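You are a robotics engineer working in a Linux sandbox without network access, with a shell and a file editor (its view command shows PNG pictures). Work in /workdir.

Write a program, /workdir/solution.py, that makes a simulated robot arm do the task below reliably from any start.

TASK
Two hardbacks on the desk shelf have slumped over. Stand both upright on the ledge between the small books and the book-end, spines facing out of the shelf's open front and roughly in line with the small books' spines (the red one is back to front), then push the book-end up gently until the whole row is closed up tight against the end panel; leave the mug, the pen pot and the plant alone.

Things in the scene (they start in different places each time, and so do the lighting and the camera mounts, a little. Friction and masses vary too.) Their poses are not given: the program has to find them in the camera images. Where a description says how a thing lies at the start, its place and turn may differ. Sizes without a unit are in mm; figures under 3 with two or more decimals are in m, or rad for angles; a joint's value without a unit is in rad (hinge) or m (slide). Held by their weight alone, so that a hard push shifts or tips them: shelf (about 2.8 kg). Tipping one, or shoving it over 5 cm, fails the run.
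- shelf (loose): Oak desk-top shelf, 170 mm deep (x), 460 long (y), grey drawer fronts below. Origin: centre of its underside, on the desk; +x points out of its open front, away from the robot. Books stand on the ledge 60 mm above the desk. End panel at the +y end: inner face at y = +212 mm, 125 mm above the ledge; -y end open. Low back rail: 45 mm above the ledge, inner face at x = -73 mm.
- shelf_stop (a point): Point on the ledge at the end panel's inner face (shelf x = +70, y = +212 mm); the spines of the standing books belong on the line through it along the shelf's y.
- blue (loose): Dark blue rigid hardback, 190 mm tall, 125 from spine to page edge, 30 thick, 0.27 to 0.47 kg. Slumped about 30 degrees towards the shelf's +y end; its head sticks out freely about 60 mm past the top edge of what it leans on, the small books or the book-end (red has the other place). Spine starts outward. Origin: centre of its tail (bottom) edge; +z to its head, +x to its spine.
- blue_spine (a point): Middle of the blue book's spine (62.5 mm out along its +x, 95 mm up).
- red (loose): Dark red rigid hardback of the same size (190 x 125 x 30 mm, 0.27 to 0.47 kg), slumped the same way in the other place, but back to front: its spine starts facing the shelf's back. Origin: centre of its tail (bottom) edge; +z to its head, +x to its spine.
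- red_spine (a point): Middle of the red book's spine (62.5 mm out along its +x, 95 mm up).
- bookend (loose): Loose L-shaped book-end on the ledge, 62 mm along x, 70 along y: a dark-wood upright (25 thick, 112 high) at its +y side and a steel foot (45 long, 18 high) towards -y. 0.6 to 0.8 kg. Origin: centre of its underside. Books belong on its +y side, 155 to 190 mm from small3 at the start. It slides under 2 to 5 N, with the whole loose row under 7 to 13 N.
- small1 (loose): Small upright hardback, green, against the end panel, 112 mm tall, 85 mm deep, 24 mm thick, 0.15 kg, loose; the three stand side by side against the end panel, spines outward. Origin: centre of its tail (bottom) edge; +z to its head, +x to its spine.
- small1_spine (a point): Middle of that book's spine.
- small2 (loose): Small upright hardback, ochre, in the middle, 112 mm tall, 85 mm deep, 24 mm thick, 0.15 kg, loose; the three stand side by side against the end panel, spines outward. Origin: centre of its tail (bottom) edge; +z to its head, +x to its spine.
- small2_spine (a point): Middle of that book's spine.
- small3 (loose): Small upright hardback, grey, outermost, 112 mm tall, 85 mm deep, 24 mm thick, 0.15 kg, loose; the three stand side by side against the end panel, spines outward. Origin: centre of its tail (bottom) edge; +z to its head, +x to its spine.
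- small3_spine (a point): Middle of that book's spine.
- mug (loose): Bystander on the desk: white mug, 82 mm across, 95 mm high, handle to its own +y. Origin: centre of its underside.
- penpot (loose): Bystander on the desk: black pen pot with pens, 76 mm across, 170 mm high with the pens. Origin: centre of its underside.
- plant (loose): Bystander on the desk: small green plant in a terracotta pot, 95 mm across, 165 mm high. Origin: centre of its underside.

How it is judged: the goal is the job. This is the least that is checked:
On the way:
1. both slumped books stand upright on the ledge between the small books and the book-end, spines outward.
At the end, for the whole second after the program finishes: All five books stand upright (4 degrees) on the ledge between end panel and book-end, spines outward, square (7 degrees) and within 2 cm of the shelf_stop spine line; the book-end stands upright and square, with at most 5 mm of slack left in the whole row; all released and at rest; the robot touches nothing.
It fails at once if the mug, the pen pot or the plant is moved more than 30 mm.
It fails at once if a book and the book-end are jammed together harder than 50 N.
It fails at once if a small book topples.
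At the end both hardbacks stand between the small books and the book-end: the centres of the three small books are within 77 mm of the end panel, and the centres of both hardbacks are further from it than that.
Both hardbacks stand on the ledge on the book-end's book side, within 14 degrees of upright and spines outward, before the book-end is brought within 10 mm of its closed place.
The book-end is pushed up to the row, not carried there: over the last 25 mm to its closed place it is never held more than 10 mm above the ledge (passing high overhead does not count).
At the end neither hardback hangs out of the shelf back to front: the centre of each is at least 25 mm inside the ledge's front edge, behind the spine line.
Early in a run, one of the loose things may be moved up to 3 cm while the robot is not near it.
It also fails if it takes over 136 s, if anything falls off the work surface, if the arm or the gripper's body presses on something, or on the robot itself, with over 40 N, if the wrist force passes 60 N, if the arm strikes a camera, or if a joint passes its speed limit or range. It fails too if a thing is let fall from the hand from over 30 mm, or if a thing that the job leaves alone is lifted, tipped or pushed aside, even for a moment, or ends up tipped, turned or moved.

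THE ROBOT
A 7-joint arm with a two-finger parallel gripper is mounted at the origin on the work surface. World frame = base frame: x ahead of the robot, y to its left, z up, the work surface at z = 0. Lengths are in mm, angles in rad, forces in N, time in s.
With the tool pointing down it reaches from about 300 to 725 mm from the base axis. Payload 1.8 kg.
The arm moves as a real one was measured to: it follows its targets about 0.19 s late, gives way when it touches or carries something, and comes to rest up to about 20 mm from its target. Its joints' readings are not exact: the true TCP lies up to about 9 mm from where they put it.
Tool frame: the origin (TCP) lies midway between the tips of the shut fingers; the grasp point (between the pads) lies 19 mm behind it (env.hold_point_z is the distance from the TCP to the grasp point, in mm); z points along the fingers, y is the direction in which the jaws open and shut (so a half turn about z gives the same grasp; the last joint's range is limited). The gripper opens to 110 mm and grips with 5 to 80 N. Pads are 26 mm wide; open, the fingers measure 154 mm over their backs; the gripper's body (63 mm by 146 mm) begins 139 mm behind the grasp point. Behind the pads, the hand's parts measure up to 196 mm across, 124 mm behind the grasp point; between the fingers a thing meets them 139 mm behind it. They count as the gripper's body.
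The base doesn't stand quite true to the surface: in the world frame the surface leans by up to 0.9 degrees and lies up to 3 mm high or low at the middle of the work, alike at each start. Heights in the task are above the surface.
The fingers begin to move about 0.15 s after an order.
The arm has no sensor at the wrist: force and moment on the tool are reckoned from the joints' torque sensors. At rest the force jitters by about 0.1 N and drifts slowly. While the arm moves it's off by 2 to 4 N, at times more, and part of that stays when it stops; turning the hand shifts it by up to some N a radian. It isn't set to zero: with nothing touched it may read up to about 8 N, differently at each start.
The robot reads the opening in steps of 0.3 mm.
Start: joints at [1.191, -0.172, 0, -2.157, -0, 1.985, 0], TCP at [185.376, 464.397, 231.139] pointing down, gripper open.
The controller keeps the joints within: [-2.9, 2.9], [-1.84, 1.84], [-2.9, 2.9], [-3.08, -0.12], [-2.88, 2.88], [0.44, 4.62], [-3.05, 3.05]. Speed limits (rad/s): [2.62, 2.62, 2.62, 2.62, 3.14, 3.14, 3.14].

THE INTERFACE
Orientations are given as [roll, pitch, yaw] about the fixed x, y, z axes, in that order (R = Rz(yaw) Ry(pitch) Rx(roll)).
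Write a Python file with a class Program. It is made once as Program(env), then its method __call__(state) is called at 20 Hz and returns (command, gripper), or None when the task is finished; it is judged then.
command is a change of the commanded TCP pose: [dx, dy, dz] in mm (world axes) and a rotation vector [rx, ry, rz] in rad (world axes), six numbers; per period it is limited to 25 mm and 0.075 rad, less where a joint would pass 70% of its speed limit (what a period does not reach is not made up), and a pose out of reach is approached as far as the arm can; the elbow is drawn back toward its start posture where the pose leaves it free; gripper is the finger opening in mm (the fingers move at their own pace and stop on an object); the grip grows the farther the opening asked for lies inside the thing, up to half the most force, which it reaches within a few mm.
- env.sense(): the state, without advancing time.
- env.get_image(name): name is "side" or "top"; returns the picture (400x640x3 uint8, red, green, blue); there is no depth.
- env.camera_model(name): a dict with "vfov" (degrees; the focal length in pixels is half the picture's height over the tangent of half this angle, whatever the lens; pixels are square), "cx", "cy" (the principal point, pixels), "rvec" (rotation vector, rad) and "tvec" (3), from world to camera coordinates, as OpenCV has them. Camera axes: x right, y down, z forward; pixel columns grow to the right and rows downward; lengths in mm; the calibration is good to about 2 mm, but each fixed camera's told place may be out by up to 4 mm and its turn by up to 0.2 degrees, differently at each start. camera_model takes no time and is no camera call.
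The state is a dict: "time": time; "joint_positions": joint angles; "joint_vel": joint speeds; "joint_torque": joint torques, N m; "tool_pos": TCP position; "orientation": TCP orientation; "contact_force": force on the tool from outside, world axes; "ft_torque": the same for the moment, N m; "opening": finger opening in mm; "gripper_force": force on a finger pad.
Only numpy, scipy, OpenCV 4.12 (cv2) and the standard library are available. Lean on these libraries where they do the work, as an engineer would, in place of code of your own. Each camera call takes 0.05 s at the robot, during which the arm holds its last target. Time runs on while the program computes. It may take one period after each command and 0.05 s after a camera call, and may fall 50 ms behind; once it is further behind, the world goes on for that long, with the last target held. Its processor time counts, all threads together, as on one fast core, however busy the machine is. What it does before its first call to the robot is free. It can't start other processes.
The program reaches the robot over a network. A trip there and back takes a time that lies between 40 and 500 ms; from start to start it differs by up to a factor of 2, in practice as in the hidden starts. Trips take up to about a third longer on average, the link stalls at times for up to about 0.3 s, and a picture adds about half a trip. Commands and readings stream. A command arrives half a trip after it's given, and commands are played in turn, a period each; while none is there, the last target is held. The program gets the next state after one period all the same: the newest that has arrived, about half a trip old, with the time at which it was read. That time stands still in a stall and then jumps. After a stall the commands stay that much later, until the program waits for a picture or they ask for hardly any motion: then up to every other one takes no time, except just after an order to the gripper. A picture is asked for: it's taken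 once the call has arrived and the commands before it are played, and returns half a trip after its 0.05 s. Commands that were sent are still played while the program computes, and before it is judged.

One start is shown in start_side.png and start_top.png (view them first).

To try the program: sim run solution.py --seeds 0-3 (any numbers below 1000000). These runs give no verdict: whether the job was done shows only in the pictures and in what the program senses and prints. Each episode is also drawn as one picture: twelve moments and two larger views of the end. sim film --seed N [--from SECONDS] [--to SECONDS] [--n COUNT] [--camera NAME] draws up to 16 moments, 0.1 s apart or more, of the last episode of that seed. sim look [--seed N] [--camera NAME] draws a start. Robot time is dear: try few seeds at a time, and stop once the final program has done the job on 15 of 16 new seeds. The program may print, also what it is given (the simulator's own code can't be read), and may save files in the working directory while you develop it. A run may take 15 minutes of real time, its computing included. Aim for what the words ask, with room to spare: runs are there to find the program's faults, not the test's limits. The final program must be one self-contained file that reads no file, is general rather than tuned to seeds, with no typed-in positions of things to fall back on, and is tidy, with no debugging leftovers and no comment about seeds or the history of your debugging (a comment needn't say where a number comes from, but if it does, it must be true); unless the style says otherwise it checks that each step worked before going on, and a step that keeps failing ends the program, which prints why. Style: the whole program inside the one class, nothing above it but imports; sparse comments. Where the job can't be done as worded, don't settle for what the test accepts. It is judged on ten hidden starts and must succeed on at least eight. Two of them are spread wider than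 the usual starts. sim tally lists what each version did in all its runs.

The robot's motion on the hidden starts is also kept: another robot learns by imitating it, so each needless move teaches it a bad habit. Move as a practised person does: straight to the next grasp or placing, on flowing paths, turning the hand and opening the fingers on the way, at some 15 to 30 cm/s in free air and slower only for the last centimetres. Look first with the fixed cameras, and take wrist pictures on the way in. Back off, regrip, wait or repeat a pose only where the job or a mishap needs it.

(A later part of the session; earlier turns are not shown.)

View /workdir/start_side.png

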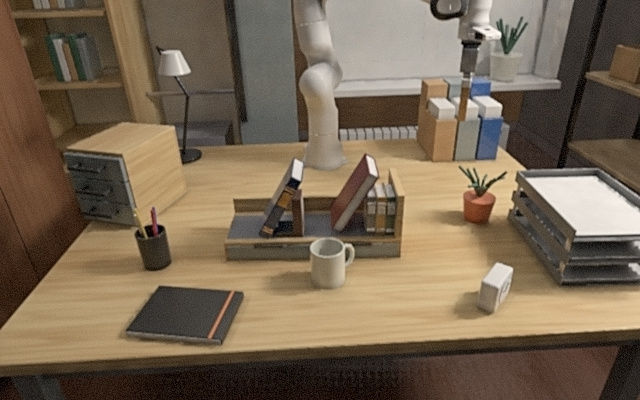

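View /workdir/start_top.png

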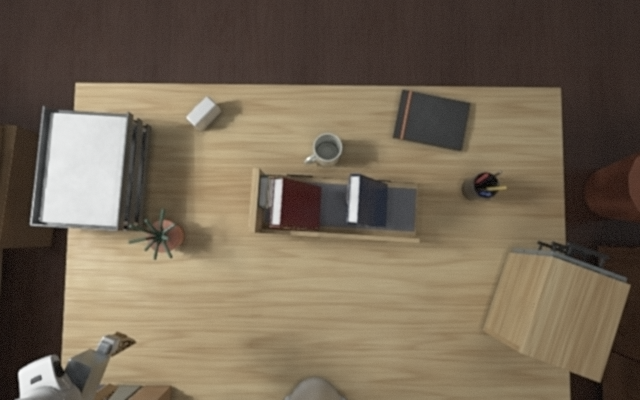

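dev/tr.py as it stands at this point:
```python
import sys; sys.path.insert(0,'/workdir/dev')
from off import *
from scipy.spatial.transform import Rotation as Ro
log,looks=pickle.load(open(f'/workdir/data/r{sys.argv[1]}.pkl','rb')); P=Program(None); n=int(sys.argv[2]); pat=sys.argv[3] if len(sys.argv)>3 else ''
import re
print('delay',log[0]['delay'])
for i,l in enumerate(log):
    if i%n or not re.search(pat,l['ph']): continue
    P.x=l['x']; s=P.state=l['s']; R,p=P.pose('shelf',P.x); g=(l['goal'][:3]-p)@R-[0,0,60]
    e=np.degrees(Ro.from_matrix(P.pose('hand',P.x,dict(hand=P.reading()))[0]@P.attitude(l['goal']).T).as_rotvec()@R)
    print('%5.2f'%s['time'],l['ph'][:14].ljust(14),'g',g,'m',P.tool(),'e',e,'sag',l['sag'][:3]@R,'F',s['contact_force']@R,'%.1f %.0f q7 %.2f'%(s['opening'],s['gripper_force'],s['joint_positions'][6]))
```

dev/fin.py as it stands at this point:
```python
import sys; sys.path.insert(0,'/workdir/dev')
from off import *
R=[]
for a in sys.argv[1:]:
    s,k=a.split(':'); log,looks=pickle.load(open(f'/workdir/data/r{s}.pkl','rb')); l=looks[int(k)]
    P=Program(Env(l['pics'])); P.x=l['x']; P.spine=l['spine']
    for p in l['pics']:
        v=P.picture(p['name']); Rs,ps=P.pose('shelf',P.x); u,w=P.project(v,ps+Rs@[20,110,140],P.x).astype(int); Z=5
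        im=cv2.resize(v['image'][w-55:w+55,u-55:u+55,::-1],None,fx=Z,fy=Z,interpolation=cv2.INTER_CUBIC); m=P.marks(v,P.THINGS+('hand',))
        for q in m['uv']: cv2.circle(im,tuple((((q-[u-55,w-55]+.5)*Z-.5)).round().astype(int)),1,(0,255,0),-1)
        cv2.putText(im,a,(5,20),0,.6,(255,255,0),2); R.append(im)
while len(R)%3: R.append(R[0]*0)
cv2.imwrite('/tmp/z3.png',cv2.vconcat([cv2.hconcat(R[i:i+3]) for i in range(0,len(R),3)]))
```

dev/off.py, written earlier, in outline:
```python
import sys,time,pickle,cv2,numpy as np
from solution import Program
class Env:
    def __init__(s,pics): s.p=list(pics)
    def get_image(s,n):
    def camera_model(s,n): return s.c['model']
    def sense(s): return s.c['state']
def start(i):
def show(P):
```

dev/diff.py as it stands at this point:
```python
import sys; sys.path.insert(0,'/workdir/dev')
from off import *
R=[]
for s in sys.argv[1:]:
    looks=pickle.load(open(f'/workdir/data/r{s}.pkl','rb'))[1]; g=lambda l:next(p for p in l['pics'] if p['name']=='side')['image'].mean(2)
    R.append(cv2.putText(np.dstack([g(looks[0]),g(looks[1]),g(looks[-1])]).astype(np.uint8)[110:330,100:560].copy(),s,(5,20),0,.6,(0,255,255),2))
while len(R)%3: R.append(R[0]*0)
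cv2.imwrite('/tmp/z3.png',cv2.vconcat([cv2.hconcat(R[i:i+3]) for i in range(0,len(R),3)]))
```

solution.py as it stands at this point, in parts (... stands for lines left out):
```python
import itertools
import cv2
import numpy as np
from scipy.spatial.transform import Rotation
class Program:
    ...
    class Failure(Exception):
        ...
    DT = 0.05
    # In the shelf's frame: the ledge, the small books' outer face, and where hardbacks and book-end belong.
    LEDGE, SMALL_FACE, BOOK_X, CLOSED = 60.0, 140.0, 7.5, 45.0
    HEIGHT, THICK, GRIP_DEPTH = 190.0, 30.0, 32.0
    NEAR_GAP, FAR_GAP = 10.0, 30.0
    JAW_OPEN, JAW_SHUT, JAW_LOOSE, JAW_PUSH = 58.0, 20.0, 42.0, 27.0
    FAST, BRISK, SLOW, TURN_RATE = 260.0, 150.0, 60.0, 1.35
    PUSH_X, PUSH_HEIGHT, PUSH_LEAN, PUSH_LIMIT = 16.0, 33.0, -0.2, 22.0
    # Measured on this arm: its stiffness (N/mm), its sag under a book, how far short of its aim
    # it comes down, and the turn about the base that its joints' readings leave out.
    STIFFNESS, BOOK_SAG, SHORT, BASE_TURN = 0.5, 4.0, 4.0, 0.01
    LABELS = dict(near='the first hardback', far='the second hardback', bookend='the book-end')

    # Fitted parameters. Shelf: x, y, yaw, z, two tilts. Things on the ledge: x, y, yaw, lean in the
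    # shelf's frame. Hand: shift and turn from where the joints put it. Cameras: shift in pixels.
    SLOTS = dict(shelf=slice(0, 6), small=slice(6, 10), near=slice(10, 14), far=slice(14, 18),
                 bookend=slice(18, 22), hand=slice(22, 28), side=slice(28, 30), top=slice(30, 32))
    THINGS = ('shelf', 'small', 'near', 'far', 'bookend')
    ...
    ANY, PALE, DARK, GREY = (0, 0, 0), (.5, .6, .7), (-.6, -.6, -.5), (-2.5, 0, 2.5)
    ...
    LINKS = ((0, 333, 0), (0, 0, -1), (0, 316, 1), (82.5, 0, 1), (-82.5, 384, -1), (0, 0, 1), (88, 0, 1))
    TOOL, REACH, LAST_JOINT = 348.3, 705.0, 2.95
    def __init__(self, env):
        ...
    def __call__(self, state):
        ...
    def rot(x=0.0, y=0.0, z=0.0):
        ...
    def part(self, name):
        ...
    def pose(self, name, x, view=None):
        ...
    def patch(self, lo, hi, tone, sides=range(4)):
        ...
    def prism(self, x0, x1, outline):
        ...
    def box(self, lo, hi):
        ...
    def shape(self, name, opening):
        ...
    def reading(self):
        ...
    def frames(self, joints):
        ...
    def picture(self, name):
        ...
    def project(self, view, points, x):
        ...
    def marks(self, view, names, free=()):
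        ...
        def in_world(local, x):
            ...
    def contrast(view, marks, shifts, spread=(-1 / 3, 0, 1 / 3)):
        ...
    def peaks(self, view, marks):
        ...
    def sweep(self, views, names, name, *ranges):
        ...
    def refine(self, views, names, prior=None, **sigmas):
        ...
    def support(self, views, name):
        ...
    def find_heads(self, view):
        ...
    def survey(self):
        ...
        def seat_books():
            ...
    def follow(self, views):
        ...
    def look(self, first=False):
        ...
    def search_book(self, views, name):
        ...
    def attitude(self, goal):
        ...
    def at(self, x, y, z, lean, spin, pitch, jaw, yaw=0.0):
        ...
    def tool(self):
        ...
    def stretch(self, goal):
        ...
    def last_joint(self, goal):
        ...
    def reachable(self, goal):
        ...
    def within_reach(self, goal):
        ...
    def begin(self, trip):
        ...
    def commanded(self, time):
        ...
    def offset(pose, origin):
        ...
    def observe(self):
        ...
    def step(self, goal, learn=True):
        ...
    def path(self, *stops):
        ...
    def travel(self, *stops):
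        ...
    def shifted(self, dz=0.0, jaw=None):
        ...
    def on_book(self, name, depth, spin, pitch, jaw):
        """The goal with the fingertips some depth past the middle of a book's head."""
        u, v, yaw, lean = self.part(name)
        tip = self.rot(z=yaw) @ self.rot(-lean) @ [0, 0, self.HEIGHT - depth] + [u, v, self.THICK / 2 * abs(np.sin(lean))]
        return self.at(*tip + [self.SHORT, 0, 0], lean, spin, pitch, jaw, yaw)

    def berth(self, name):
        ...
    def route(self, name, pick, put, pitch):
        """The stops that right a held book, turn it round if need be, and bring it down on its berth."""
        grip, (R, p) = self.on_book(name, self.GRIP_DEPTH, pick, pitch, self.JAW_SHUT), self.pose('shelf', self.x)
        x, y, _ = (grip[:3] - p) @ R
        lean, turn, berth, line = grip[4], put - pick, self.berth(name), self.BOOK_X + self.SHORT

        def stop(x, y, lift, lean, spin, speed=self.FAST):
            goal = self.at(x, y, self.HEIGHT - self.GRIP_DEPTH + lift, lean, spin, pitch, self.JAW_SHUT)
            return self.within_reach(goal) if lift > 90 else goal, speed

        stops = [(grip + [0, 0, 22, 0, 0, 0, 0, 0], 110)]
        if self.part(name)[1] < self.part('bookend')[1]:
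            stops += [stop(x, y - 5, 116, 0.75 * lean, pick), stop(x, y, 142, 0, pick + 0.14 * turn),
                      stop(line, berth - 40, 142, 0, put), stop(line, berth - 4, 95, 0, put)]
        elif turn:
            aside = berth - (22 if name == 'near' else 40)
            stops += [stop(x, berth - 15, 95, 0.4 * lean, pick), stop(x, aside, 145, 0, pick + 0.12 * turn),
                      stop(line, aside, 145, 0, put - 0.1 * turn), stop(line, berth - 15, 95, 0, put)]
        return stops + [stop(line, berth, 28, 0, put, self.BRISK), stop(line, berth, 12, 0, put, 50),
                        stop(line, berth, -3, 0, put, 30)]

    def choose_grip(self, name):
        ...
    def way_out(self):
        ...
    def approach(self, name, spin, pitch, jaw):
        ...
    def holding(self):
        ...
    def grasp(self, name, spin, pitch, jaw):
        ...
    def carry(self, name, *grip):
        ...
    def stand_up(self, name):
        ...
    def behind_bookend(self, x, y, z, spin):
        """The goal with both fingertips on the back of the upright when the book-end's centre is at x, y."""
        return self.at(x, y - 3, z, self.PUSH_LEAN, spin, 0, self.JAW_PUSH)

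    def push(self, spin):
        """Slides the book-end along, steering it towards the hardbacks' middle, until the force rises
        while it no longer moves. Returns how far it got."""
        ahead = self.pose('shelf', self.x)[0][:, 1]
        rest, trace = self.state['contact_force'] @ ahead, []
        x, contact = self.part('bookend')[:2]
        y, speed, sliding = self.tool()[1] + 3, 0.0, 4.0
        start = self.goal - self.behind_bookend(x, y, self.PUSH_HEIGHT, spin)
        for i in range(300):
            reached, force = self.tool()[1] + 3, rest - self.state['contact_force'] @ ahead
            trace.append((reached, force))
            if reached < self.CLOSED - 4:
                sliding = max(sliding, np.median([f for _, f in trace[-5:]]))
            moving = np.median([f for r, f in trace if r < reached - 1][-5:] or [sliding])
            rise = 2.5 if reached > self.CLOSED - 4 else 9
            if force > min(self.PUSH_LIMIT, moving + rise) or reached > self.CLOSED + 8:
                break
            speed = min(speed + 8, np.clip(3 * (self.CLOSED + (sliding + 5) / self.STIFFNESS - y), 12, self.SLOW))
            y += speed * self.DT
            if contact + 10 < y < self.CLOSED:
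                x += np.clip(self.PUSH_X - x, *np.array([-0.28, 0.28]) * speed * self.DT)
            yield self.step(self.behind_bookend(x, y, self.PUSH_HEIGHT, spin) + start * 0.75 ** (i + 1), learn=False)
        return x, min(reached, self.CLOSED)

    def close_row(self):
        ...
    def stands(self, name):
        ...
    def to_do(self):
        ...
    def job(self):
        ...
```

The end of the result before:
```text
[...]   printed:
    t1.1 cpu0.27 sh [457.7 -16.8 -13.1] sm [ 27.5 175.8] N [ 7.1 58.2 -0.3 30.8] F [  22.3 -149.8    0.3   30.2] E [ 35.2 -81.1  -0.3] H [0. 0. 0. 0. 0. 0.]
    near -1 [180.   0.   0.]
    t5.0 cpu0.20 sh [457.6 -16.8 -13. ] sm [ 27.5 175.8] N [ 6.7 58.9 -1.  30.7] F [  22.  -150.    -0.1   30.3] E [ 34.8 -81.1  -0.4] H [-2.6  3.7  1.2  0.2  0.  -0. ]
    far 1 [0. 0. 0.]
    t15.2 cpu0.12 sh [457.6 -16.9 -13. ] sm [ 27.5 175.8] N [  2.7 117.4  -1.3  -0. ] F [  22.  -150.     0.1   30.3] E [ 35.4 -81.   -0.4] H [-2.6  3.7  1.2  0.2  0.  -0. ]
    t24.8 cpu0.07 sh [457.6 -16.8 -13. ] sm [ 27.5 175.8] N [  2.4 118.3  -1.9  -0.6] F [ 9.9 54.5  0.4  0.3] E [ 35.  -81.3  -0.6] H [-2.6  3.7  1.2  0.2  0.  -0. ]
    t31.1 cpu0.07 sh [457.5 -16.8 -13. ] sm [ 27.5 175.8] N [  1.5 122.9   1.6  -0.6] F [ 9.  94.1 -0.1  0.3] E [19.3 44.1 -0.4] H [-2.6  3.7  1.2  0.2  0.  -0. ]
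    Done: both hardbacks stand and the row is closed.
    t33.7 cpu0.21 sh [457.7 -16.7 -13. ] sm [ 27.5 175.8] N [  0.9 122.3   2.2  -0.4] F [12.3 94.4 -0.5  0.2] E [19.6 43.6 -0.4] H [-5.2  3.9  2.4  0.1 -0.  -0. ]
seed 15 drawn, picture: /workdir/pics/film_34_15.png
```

```bash
cd /workdir; for s in 19 12; do python3 dev/tr.py $s 4 'push' | cut -c1-150; python3 dev/tr.py $s 4 'close_row/trav' | tail -n +13 | head -7 | cut -c1-150; done; python3 dev/fin.py 19:-1 12:-1 15:-1
```

View /tmp/z3.png

```text
delay 0.7675
25.17 close_row/push g [ 31.7 -80.   34.5] m [ 24.8 -78.2  36.5] e [ 0.3  1.  -0.8] sag [-6.  -1.2 -3.4] F [-0.9 -3.5  5.1] 27.1 0 q7 -1.70
25.38 close_row/push g [ 32.2 -72.9  33.5] m [ 24.9 -78.6  36.5] e [ 0.3  1.  -0.8] sag [-6.  -1.2 -3.4] F [-0.9 -3.2  5. ] 27.1 0 q7 -1.70
25.59 close_row/push g [ 32.4 -61.2  33.2] m [ 24.9 -78.4  36.5] e [ 0.3  1.  -0.8] sag [-6.  -1.2 -3.4] F [-1.1 -3.1  5.1] 27.1 0 q7 -1.70
25.76 close_row/push g [ 29.9 -49.1  33. ] m [ 25.2 -78.3  36.6] e [ 0.3  0.9 -0.7] sag [-6.  -1.2 -3.4] F [-0.9 -3.7  4.9] 27.1 0 q7 -1.70
25.95 close_row/push g [ 26.6 -37.   33. ] m [ 28.4 -75.4  37.4] e [ 0.3  0.3 -0.4] sag [-6.  -1.2 -3.4] F [-1.3 -3.8  4.5] 27.1 0 q7 -1.70
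26.19 close_row/push g [ 23.2 -25.   33. ] m [ 30.2 -64.3  37.9] e [ 0.4 -0.3  0.5] sag [-6.  -1.2 -3.4] F [-0.9 -6.7  4.5] 27.1 2 q7 -1.70
26.38 close_row/push g [ 19.9 -13.   33. ] m [ 31.  -59.3  37.8] e [ 0.5 -0.5  0.8] sag [-6.  -1.2 -3.4] F [-0.9 -8.4  4.7] 27.1 2 q7 -1.70
26.57 close_row/push g [16.5 -1.  33. ] m [ 31.2 -50.8  37.6] e [ 0.6 -0.6  0.7] sag [-6.  -1.2 -3.4] F [-0.6 -8.   5.9] 27.1 2 q7 -1.68
26.79 close_row/push g [16. 11. 33.] m [ 30.4 -37.5  37.4] e [ 0.8 -0.7  0.6] sag [-6.  -1.2 -3.4] F [ 0.1 -7.7  6.9] 27.1 2 q7 -1.66
26.97 close_row/push g [16. 23. 33.] m [ 29.6 -27.6  37.2] e [ 0.9 -0.8  0.5] sag [-6.  -1.2 -3.4] F [-0.9 -8.9  6.3] 27.1 2 q7 -1.64
27.18 close_row/push g [16. 35. 33.] m [ 28.2 -15.4  37.1] e [ 0.9 -0.9  0.4] sag [-6.  -1.2 -3.4] F [-0.4 -9.5  6.7] 27.1 2 q7 -1.62
27.38 close_row/push g [16.  46.9 33. ] m [26.5 -3.9 37.1] e [ 1.  -0.9  0.4] sag [-6.  -1.2 -3.4] F [ 0.1 -7.5  6.4] 27.1 2 q7 -1.60
27.54 close_row/push g [16.  54.9 33. ] m [24.7  5.4 37.3] e [ 1.1 -0.8  0.4] sag [-6.  -1.2 -3.4] F [ 0.4 -7.2  5. ] 27.1 2 q7 -1.58
27.73 close_row/push g [16.  59.1 33. ] m [23.4 14.  37.4] e [ 0.8 -0.9  0.4] sag [-6.  -1.2 -3.4] F [ 0.2 -8.6  5.2] 27.1 3 q7 -1.56
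27.98 close_row/push g [16.  61.6 33. ] m [20.8 26.1 37.5] e [ 0.7 -0.8  0.4] sag [-6.  -1.2 -3.4] F [ 0.2 -8.7  5.5] 27.1 2 q7 -1.54
28.19 close_row/push g [16. 64. 33.] m [18.4 38.1 37.5] e [ 0.6 -0.8  0.4] sag [-6.  -1.2 -3.4] F [-0.4 -9.1  5.2] 27.1 2 q7 -1.51
28.38 close_row/push g [16.  66.4 33. ] m [17.2 43.1 37.4] e [ 0.5 -0.8  0.4] sag [-6.  -1.2 -3.4] F [ -0.8 -10.8   5.8] 27.1 3 q7 -1.50
28.59 close_row/push g [16.  68.8 33. ] m [17.2 43.2 37.4] e [ 0.4 -0.8  0.3] sag [-6.  -1.2 -3.4] F [ -0.7 -11.4   6.1] 27.1 3 q7 -1.50
24.02 close_row/trav g [ 31.4 -82.7  47.3] m [ 27.9 -59.  163.7] e [ -2.5   4.6 -19.8] sag [ 0.9 -3.9 -4.8] F [-0.2 -4.   4.1] 29.8 0 q7 -1.20
24.18 close_row/trav g [ 31.4 -81.4  35.9] m [ 27.7 -78.1 154.5] e [-0.9  2.7 -9.5] sag [ 0.8 -4.1 -4.7] F [-0.5 -4.2  4.8] 28.0 0 q7 -1.45
28.70 close_row/trav g [16.  67.  33.2] m [17.3 43.2 37.4] e [ 0.4 -0.9  0.3] sag [-6.  -1.2 -3.4] F [ -0.8 -11.9   6.2] 27.1 3 q7 -1.49
28.99 close_row/trav g [16.  47.  35.2] m [17.2 43.6 37.5] e [ 0.2 -0.9  0.2] sag [-6.  -1.2 -3.4] F [ -0.9 -12.3   5.6] 27.1 3 q7 -1.49
29.18 close_row/trav g [16.  22.3 55.4] m [17.1 44.2 37.5] e [ 0.  -0.9  0.2] sag [-6.  -1.2 -3.4] F [ -0.6 -13.7   5.8] 27.1 4 q7 -1.48
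29.39 close_row/trav g [ 16.    5.  101.5] m [17.1 44.2 37.6] e [-0.1 -0.9  0.2] sag [-6.  -1.2 -3.4] F [ -0.6 -13.7   5.9] 27.1 4 q7 -1.48
29.58 close_row/trav g [ 16.   -6.5 135.4] m [17.4 43.5 37.5] e [-0.1 -0.9  0.1] sag [-5.6 -1.7 -2.9] F [-1.5 -8.9  5.3] 27.1 2 q7 -1.48
delay 0.529818
23.36 close_row/push g [ 20.5 -86.5  34.1] m [ 15.6 -85.5  38. ] e [ 0.3  0.9 -0.8] sag [-6.7  0.2 -3.3] F [-0.2  4.  -0.9] 27.1 0 q7 -1.86
23.56 close_row/push g [ 20.5 -77.7  33.4] m [ 15.7 -85.9  38.1] e [ 0.3  0.9 -0.8] sag [-6.7  0.2 -3.3] F [ 0.2  4.  -1.1] 27.1 0 q7 -1.86
23.75 close_row/push g [ 20.5 -65.4  33.1] m [ 16.9 -85.6  38.3] e [ 0.3  0.7 -0.7] sag [-6.7  0.2 -3.3] F [ 0.6  4.  -1.6] 27.1 0 q7 -1.86
23.96 close_row/push g [ 17.2 -53.2  33. ] m [ 20.3 -80.9  37.9] e [ 0.2  0.1 -0.2] sag [-6.7  0.2 -3.3] F [ 1.3  4.5 -1.7] 27.1 0 q7 -1.86
24.15 close_row/push g [ 16.  -41.2  33. ] m [ 21.6 -71.4  36.3] e [ 0.4 -0.2  0.5] sag [-6.7  0.2 -3.3] F [-0.3  0.3  0.1] 27.1 3 q7 -1.86
24.36 close_row/push g [ 16.  -29.2  33. ] m [ 22.4 -69.8  35.8] e [ 0.3 -0.5  0.6] sag [-6.7  0.2 -3.3] F [-0.4 -1.3  1.8] 27.1 3 q7 -1.86
24.56 close_row/push g [ 16.  -17.1  33. ] m [ 23.5 -61.6  35.8] e [ 0.4 -0.9  0.6] sag [-6.7  0.2 -3.3] F [ 0.7 -0.4  0.9] 27.1 3 q7 -1.85
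24.76 close_row/push g [16.  -5.1 33. ] m [ 24.5 -47.7  35.7] e [ 0.5 -1.   0.6] sag [-6.7  0.2 -3.3] F [1.2 0.4 1.7] 27.1 2 q7 -1.83
24.94 close_row/push g [16.   6.9 33. ] m [ 25.  -35.5  35.7] e [ 0.6 -1.   0.6] sag [-6.7  0.2 -3.3] F [0.7 0.7 1. ] 27.1 2 q7 -1.81
25.14 close_row/push g [16.  18.9 33. ] m [ 25.2 -24.4  35.6] e [ 0.6 -1.   0.5] sag [-6.7  0.2 -3.3] F [ 0.2 -0.   0.6] 27.1 2 q7 -1.79
25.33 close_row/push g [16.  30.9 33. ] m [ 25.3 -13.3  35.6] e [ 0.7 -1.   0.5] sag [-6.7  0.2 -3.3] F [-0.4 -1.2  0. ] 27.1 2 q7 -1.77
25.52 close_row/push g [16.  42.9 33. ] m [25.3 -1.2 35.6] e [ 0.8 -1.   0.5] sag [-6.7  0.2 -3.3] F [ 0.5 -0.1  0.5] 27.1 2 q7 -1.75
25.75 close_row/push g [16.  52.1 33. ] m [25.7 10.1 35.7] e [ 0.5 -1.   0.5] sag [-6.7  0.2 -3.3] F [-0.2 -1.6  1.5] 27.1 3 q7 -1.73
25.93 close_row/push g [16.  57.3 33. ] m [25.9 16.1 35.8] e [ 0.3 -1.1  0.5] sag [-6.7  0.2 -3.3] F [-0.3 -1.8  1.5] 27.1 4 q7 -1.71
26.13 close_row/push g [16.  60.2 33. ] m [25.7 27.4 35.8] e [ 0.3 -1.1  0.5] sag [-6.7  0.2 -3.3] F [ 1.6 -1.8  1.1] 27.1 3 q7 -1.69
26.33 close_row/push g [16.  62.6 33. ] m [25.5 35.3 35.7] e [ 0.1 -1.1  0.5] sag [-6.7  0.2 -3.3] F [ 1.4 -4.5  2.4] 27.1 4 q7 -1.68
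26.55 close_row/push g [16.  65.8 33. ] m [25.5 35.4 35.8] e [-0.  -1.1  0.4] sag [-6.7  0.2 -3.3] F [ 1.2 -5.4  2.4] 27.1 5 q7 -1.67
26.75 close_row/push g [16.  68.2 33. ] m [25.5 35.5 35.8] e [-0.2 -1.1  0.4] sag [-6.7  0.2 -3.3] F [ 1.1 -6.3  2.5] 27.1 5 q7 -1.67
26.93 close_row/push g [16.  70.6 33. ] m [25.6 36.5 35.9] e [-0.3 -1.1  0.4] sag [-6.7  0.2 -3.3] F [ 1.3 -5.4  1.9] 27.1 5 q7 -1.66
27.13 close_row/push g [16. 73. 33.] m [25.5 41.5 36. ] e [-0.3 -1.2  0.5] sag [-6.7  0.2 -3.3] F [ 1.7 -3.3  0.4] 27.1 4 q7 -1.66
27.32 close_row/push g [16.  75.4 33. ] m [25.4 43.1 35.9] e [-0.4 -1.2  0.5] sag [-6.7  0.2 -3.3] F [ 1.5 -4.5  1.6] 27.1 5 q7 -1.65
27.53 close_row/push g [16.  77.8 33. ] m [25.4 43.2 35.9] e [-0.4 -1.2  0.4] sag [-6.7  0.2 -3.3] F [ 1.3 -5.4  2. ] 27.1 5 q7 -1.65
22.48 close_row/trav g [ 20.5 -90.4  42.3] m [ 13.2 -92.5 150. ] e [-0.1  1.6 -5.8] sag [-1.3 -3.9 -6.1] F [ 1.2  3.1 -0.5] 27.4 0 q7 -1.72
22.68 close_row/trav g [ 20.5 -89.6  35.2] m [ 15.1 -96.6 108.7] e [ 0.4  0.8 -2. ] sag [-1.8 -4.1 -6.3] F [ 1.1  4.4 -1.5] 27.1 0 q7 -1.82
27.74 close_row/trav g [16.  79.5 33. ] m [25.4 43.3 35.9] e [-0.5 -1.2  0.4] sag [-6.7  0.2 -3.3] F [ 1.  -6.6  2.3] 27.1 6 q7 -1.65
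27.95 close_row/trav g [16.  69.7 33.6] m [25.4 43.4 36. ] e [-0.7 -1.2  0.4] sag [-6.7  0.2 -3.3] F [ 1.  -7.2  2.3] 27.1 6 q7 -1.64
28.16 close_row/trav g [16.  42.5 36.4] m [25.4 43.5 36. ] e [-0.9 -1.2  0.4] sag [-6.7  0.2 -3.3] F [ 0.9 -8.   2.8] 27.1 7 q7 -1.64
28.31 close_row/trav g [16.  19.2 61.7] m [25.4 43.3 36. ] e [-0.9 -1.2  0.4] sag [-4.6 -1.7 -3. ] F [ 1.  -6.7  2.6] 27.1 6 q7 -1.64
28.55 close_row/trav g [ 16.    2.5 108.8] m [25.6 41.7 35.9] e [-0.8 -1.2  0.2] sag [-2.4 -1.9 -3.3] F [0.9 3.9 0.5] 27.1 1 q7 -1.64
```

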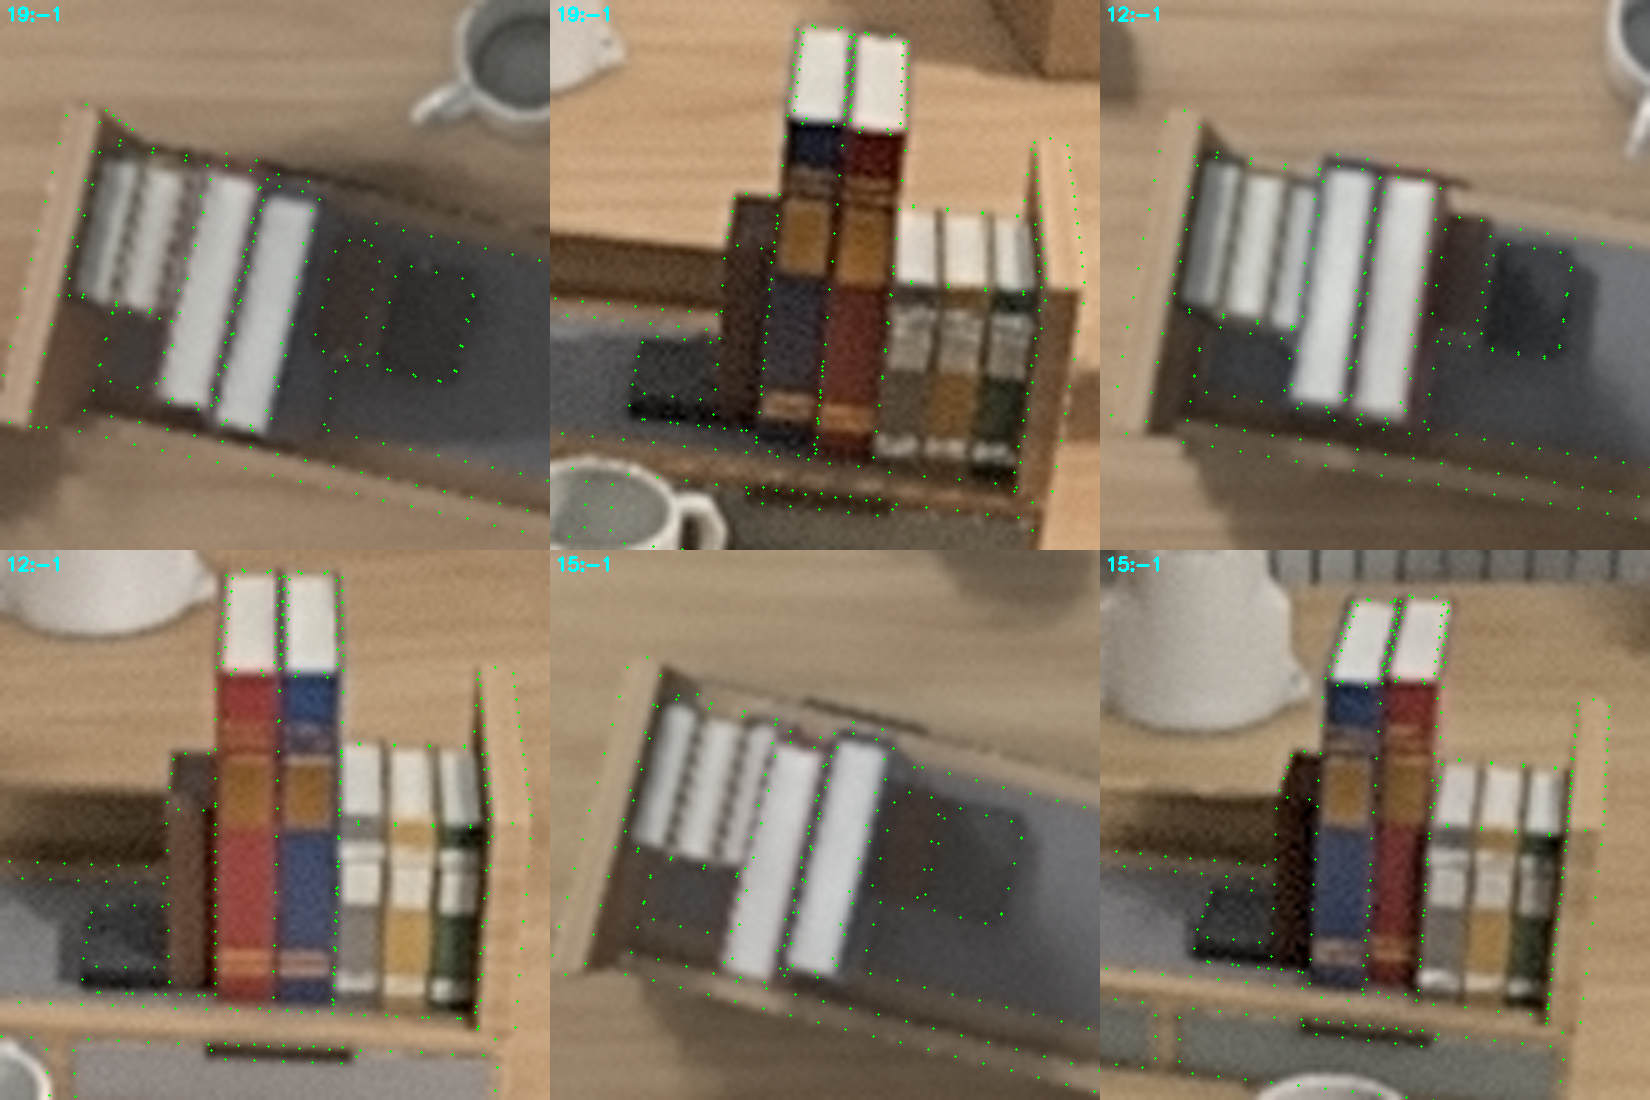

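```bash
cd /workdir; python3 - <<'E'
s=open('solution.py').read()
def rep(a,b,n=1):
    global s
    assert s.count(a)>=1,a
    s=s.replace(a,b)
rep("16.0, 33.0, -0.2, 22.0","19.0, 33.0, -0.2, 22.0")
rep("self.at(x, y - 3, z,","self.at(x, y - self.TIP, z,"); rep("self.tool()[1] + 3","self.tool()[1] + self.TIP")
rep("PUSH_X, PUSH_HEIGHT, PUSH_LEAN, PUSH_LIMIT = 19.0, 33.0, -0.2, 22.0","PUSH_X, PUSH_HEIGHT, PUSH_LEAN, PUSH_LIMIT, TIP = 19.0, 33.0, -0.2, 22.0, 2.0")
rep("rise = 2.5 if","rise = 3.5 if"); rep("(sliding + 5) /","(sliding + 7) /")
rep("if contact + 10 < y < self.CLOSED:","if contact + 5 < y < self.CLOSED - 25:"); rep("[-0.28, 0.28]","[-0.45, 0.45]")
rep("""    # Measured on this arm: its stiffness (N/mm), its sag under a book, how far short of its aim
    # it comes down, and the turn about the base that its joints' readings leave out.
    STIFFNESS, BOOK_SAG, SHORT, BASE_TURN = 0.5, 4.0, 4.0, 0.01""","""    # Measured on this arm: its stiffness (N/mm), its sag under a book, how far short of its aim it grips
    # and sets down, and the turn about the base that its joints' readings leave out.
    STIFFNESS, BOOK_SAG, SHORT_GRIP, SHORT_DOWN, BASE_TURN = 0.5, 4.0, 4.0, 7.0, 0.01""")
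rep("[self.SHORT, 0, 0]","[self.SHORT_GRIP, 0, 0]"); rep("self.BOOK_X + self.SHORT\n","self.BOOK_X + self.SHORT_DOWN\n")
open('solution.py','w').write(s)
E
python3 dev/diff.py 5 6 8 12 15 19
cat > dev/pert.py <<'E'
import sys; sys.path.insert(0,'/workdir/dev')
from off import *
from multiprocessing import Pool
rng=np.random.default_rng(0)
def go(a):
    s,k,name,d=a; l=pickle.load(open(f'/workdir/data/r{s}.pkl','rb'))[1][k]
    P=Program(Env(l['pics'])); P.spine=l['spine']; P.handled=set(l['handled']); P.x=l['x'].copy(); P.x[22:28]=l['x0'][22:28]; P.sent=(np.eye(3),np.zeros(3)); P.part(name)[:len(d)]+=d
    t=time.process_time()
    try: P.look(first=k==1); e=P.x-l['x']
    except Exception as ex: return s,k,name,d,repr(ex)
    bad=abs(e[[0,1,10,11,14,15,18,19,22,23,24]]).max()>5 or abs(e[[2,13,17]]).max()>.035
    return (s,k,name,d,e[[0,1,10,11,14,15,18,19,22,23,24]],np.degrees(e[[2,13,17]]),round(time.process_time()-t,1)) if bad else None
J=[]
for s in map(int,sys.argv[1:]):
    for name in('shelf','near','far','bookend'):
        for _ in range(5):
            a=rng.uniform(0,6.28); J.append((s,1,name,np.r_[rng.uniform(15,30)*np.array([np.cos(a),np.sin(a)]),rng.uniform(-.08,.08),rng.uniform(-.1,.1) if name in('near','far') else 0]))
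    for lean in(-.5,-.25,.15,.3): J.append((s,2,'near',np.array([3,-40*lean,0,lean]))); J.append((s,3,'far',np.array([3,-40*lean,0,lean])))
cv2.setNumThreads(0)
with Pool(4) as p: R=p.map(go,J)
for r in R:
    if r: print(*r)
print(sum(r is not None for r in R),'of',len(R))
E
OMP_NUM_THREADS=1 python3 dev/pert.py 5 12 15 19
```

View /tmp/z3.png

```text
5 1 near [-14.6 -19.3  -0.    0.1] [-0.   0.  -1.6 -7.3 -0.  -0.   0.  -0.   0.   0.   0. ] [0.  2.9 0. ] 0.2
5 3 far [ 3.  -6.   0.   0.1] [-0.   0.1  0.4 -0.3  2.7 -3.2 -0.   0.2  0.   0.   0. ] [-0.  0.  2.] 0.1
15 1 far [-22.6  -3.7  -0.1   0.1] [ 0.  -0.  -0.1  0.1 -2.6 -7.  -0.2 -0.   0.   0.   0. ] [ 0.  -0.   2.4] 0.2
15 3 far [  3.  -12.    0.    0.3] [ -0.    0.   -0.   -0.1  -4.6 -23.9  -0.    0.    0.    0.    0. ] [-0.   0.  16.4] 0.1
19 1 far [ 10.5 -17.9  -0.    0.1] [  0.1   0.1  -1.8   0.7   0.1 -11.2  -0.1  -0.1   0.    0.    0. ] [ 0.  -0.1  3.8] 0.2
19 2 near [ 3.  -6.   0.   0.1] [-0.   0.   3.1 -1.6 -0.  -0.   0.1  0.1  0.   0.   0. ] [-0.  9. -0.] 0.1
19 3 far [ 3.  -6.   0.   0.1] [-0.   0.1  0.  -0.1  8.5 -7.4  0.1 -0.1  0.   0.   0. ] [-0.   0.   2.9] 0.1
7 of 112
```

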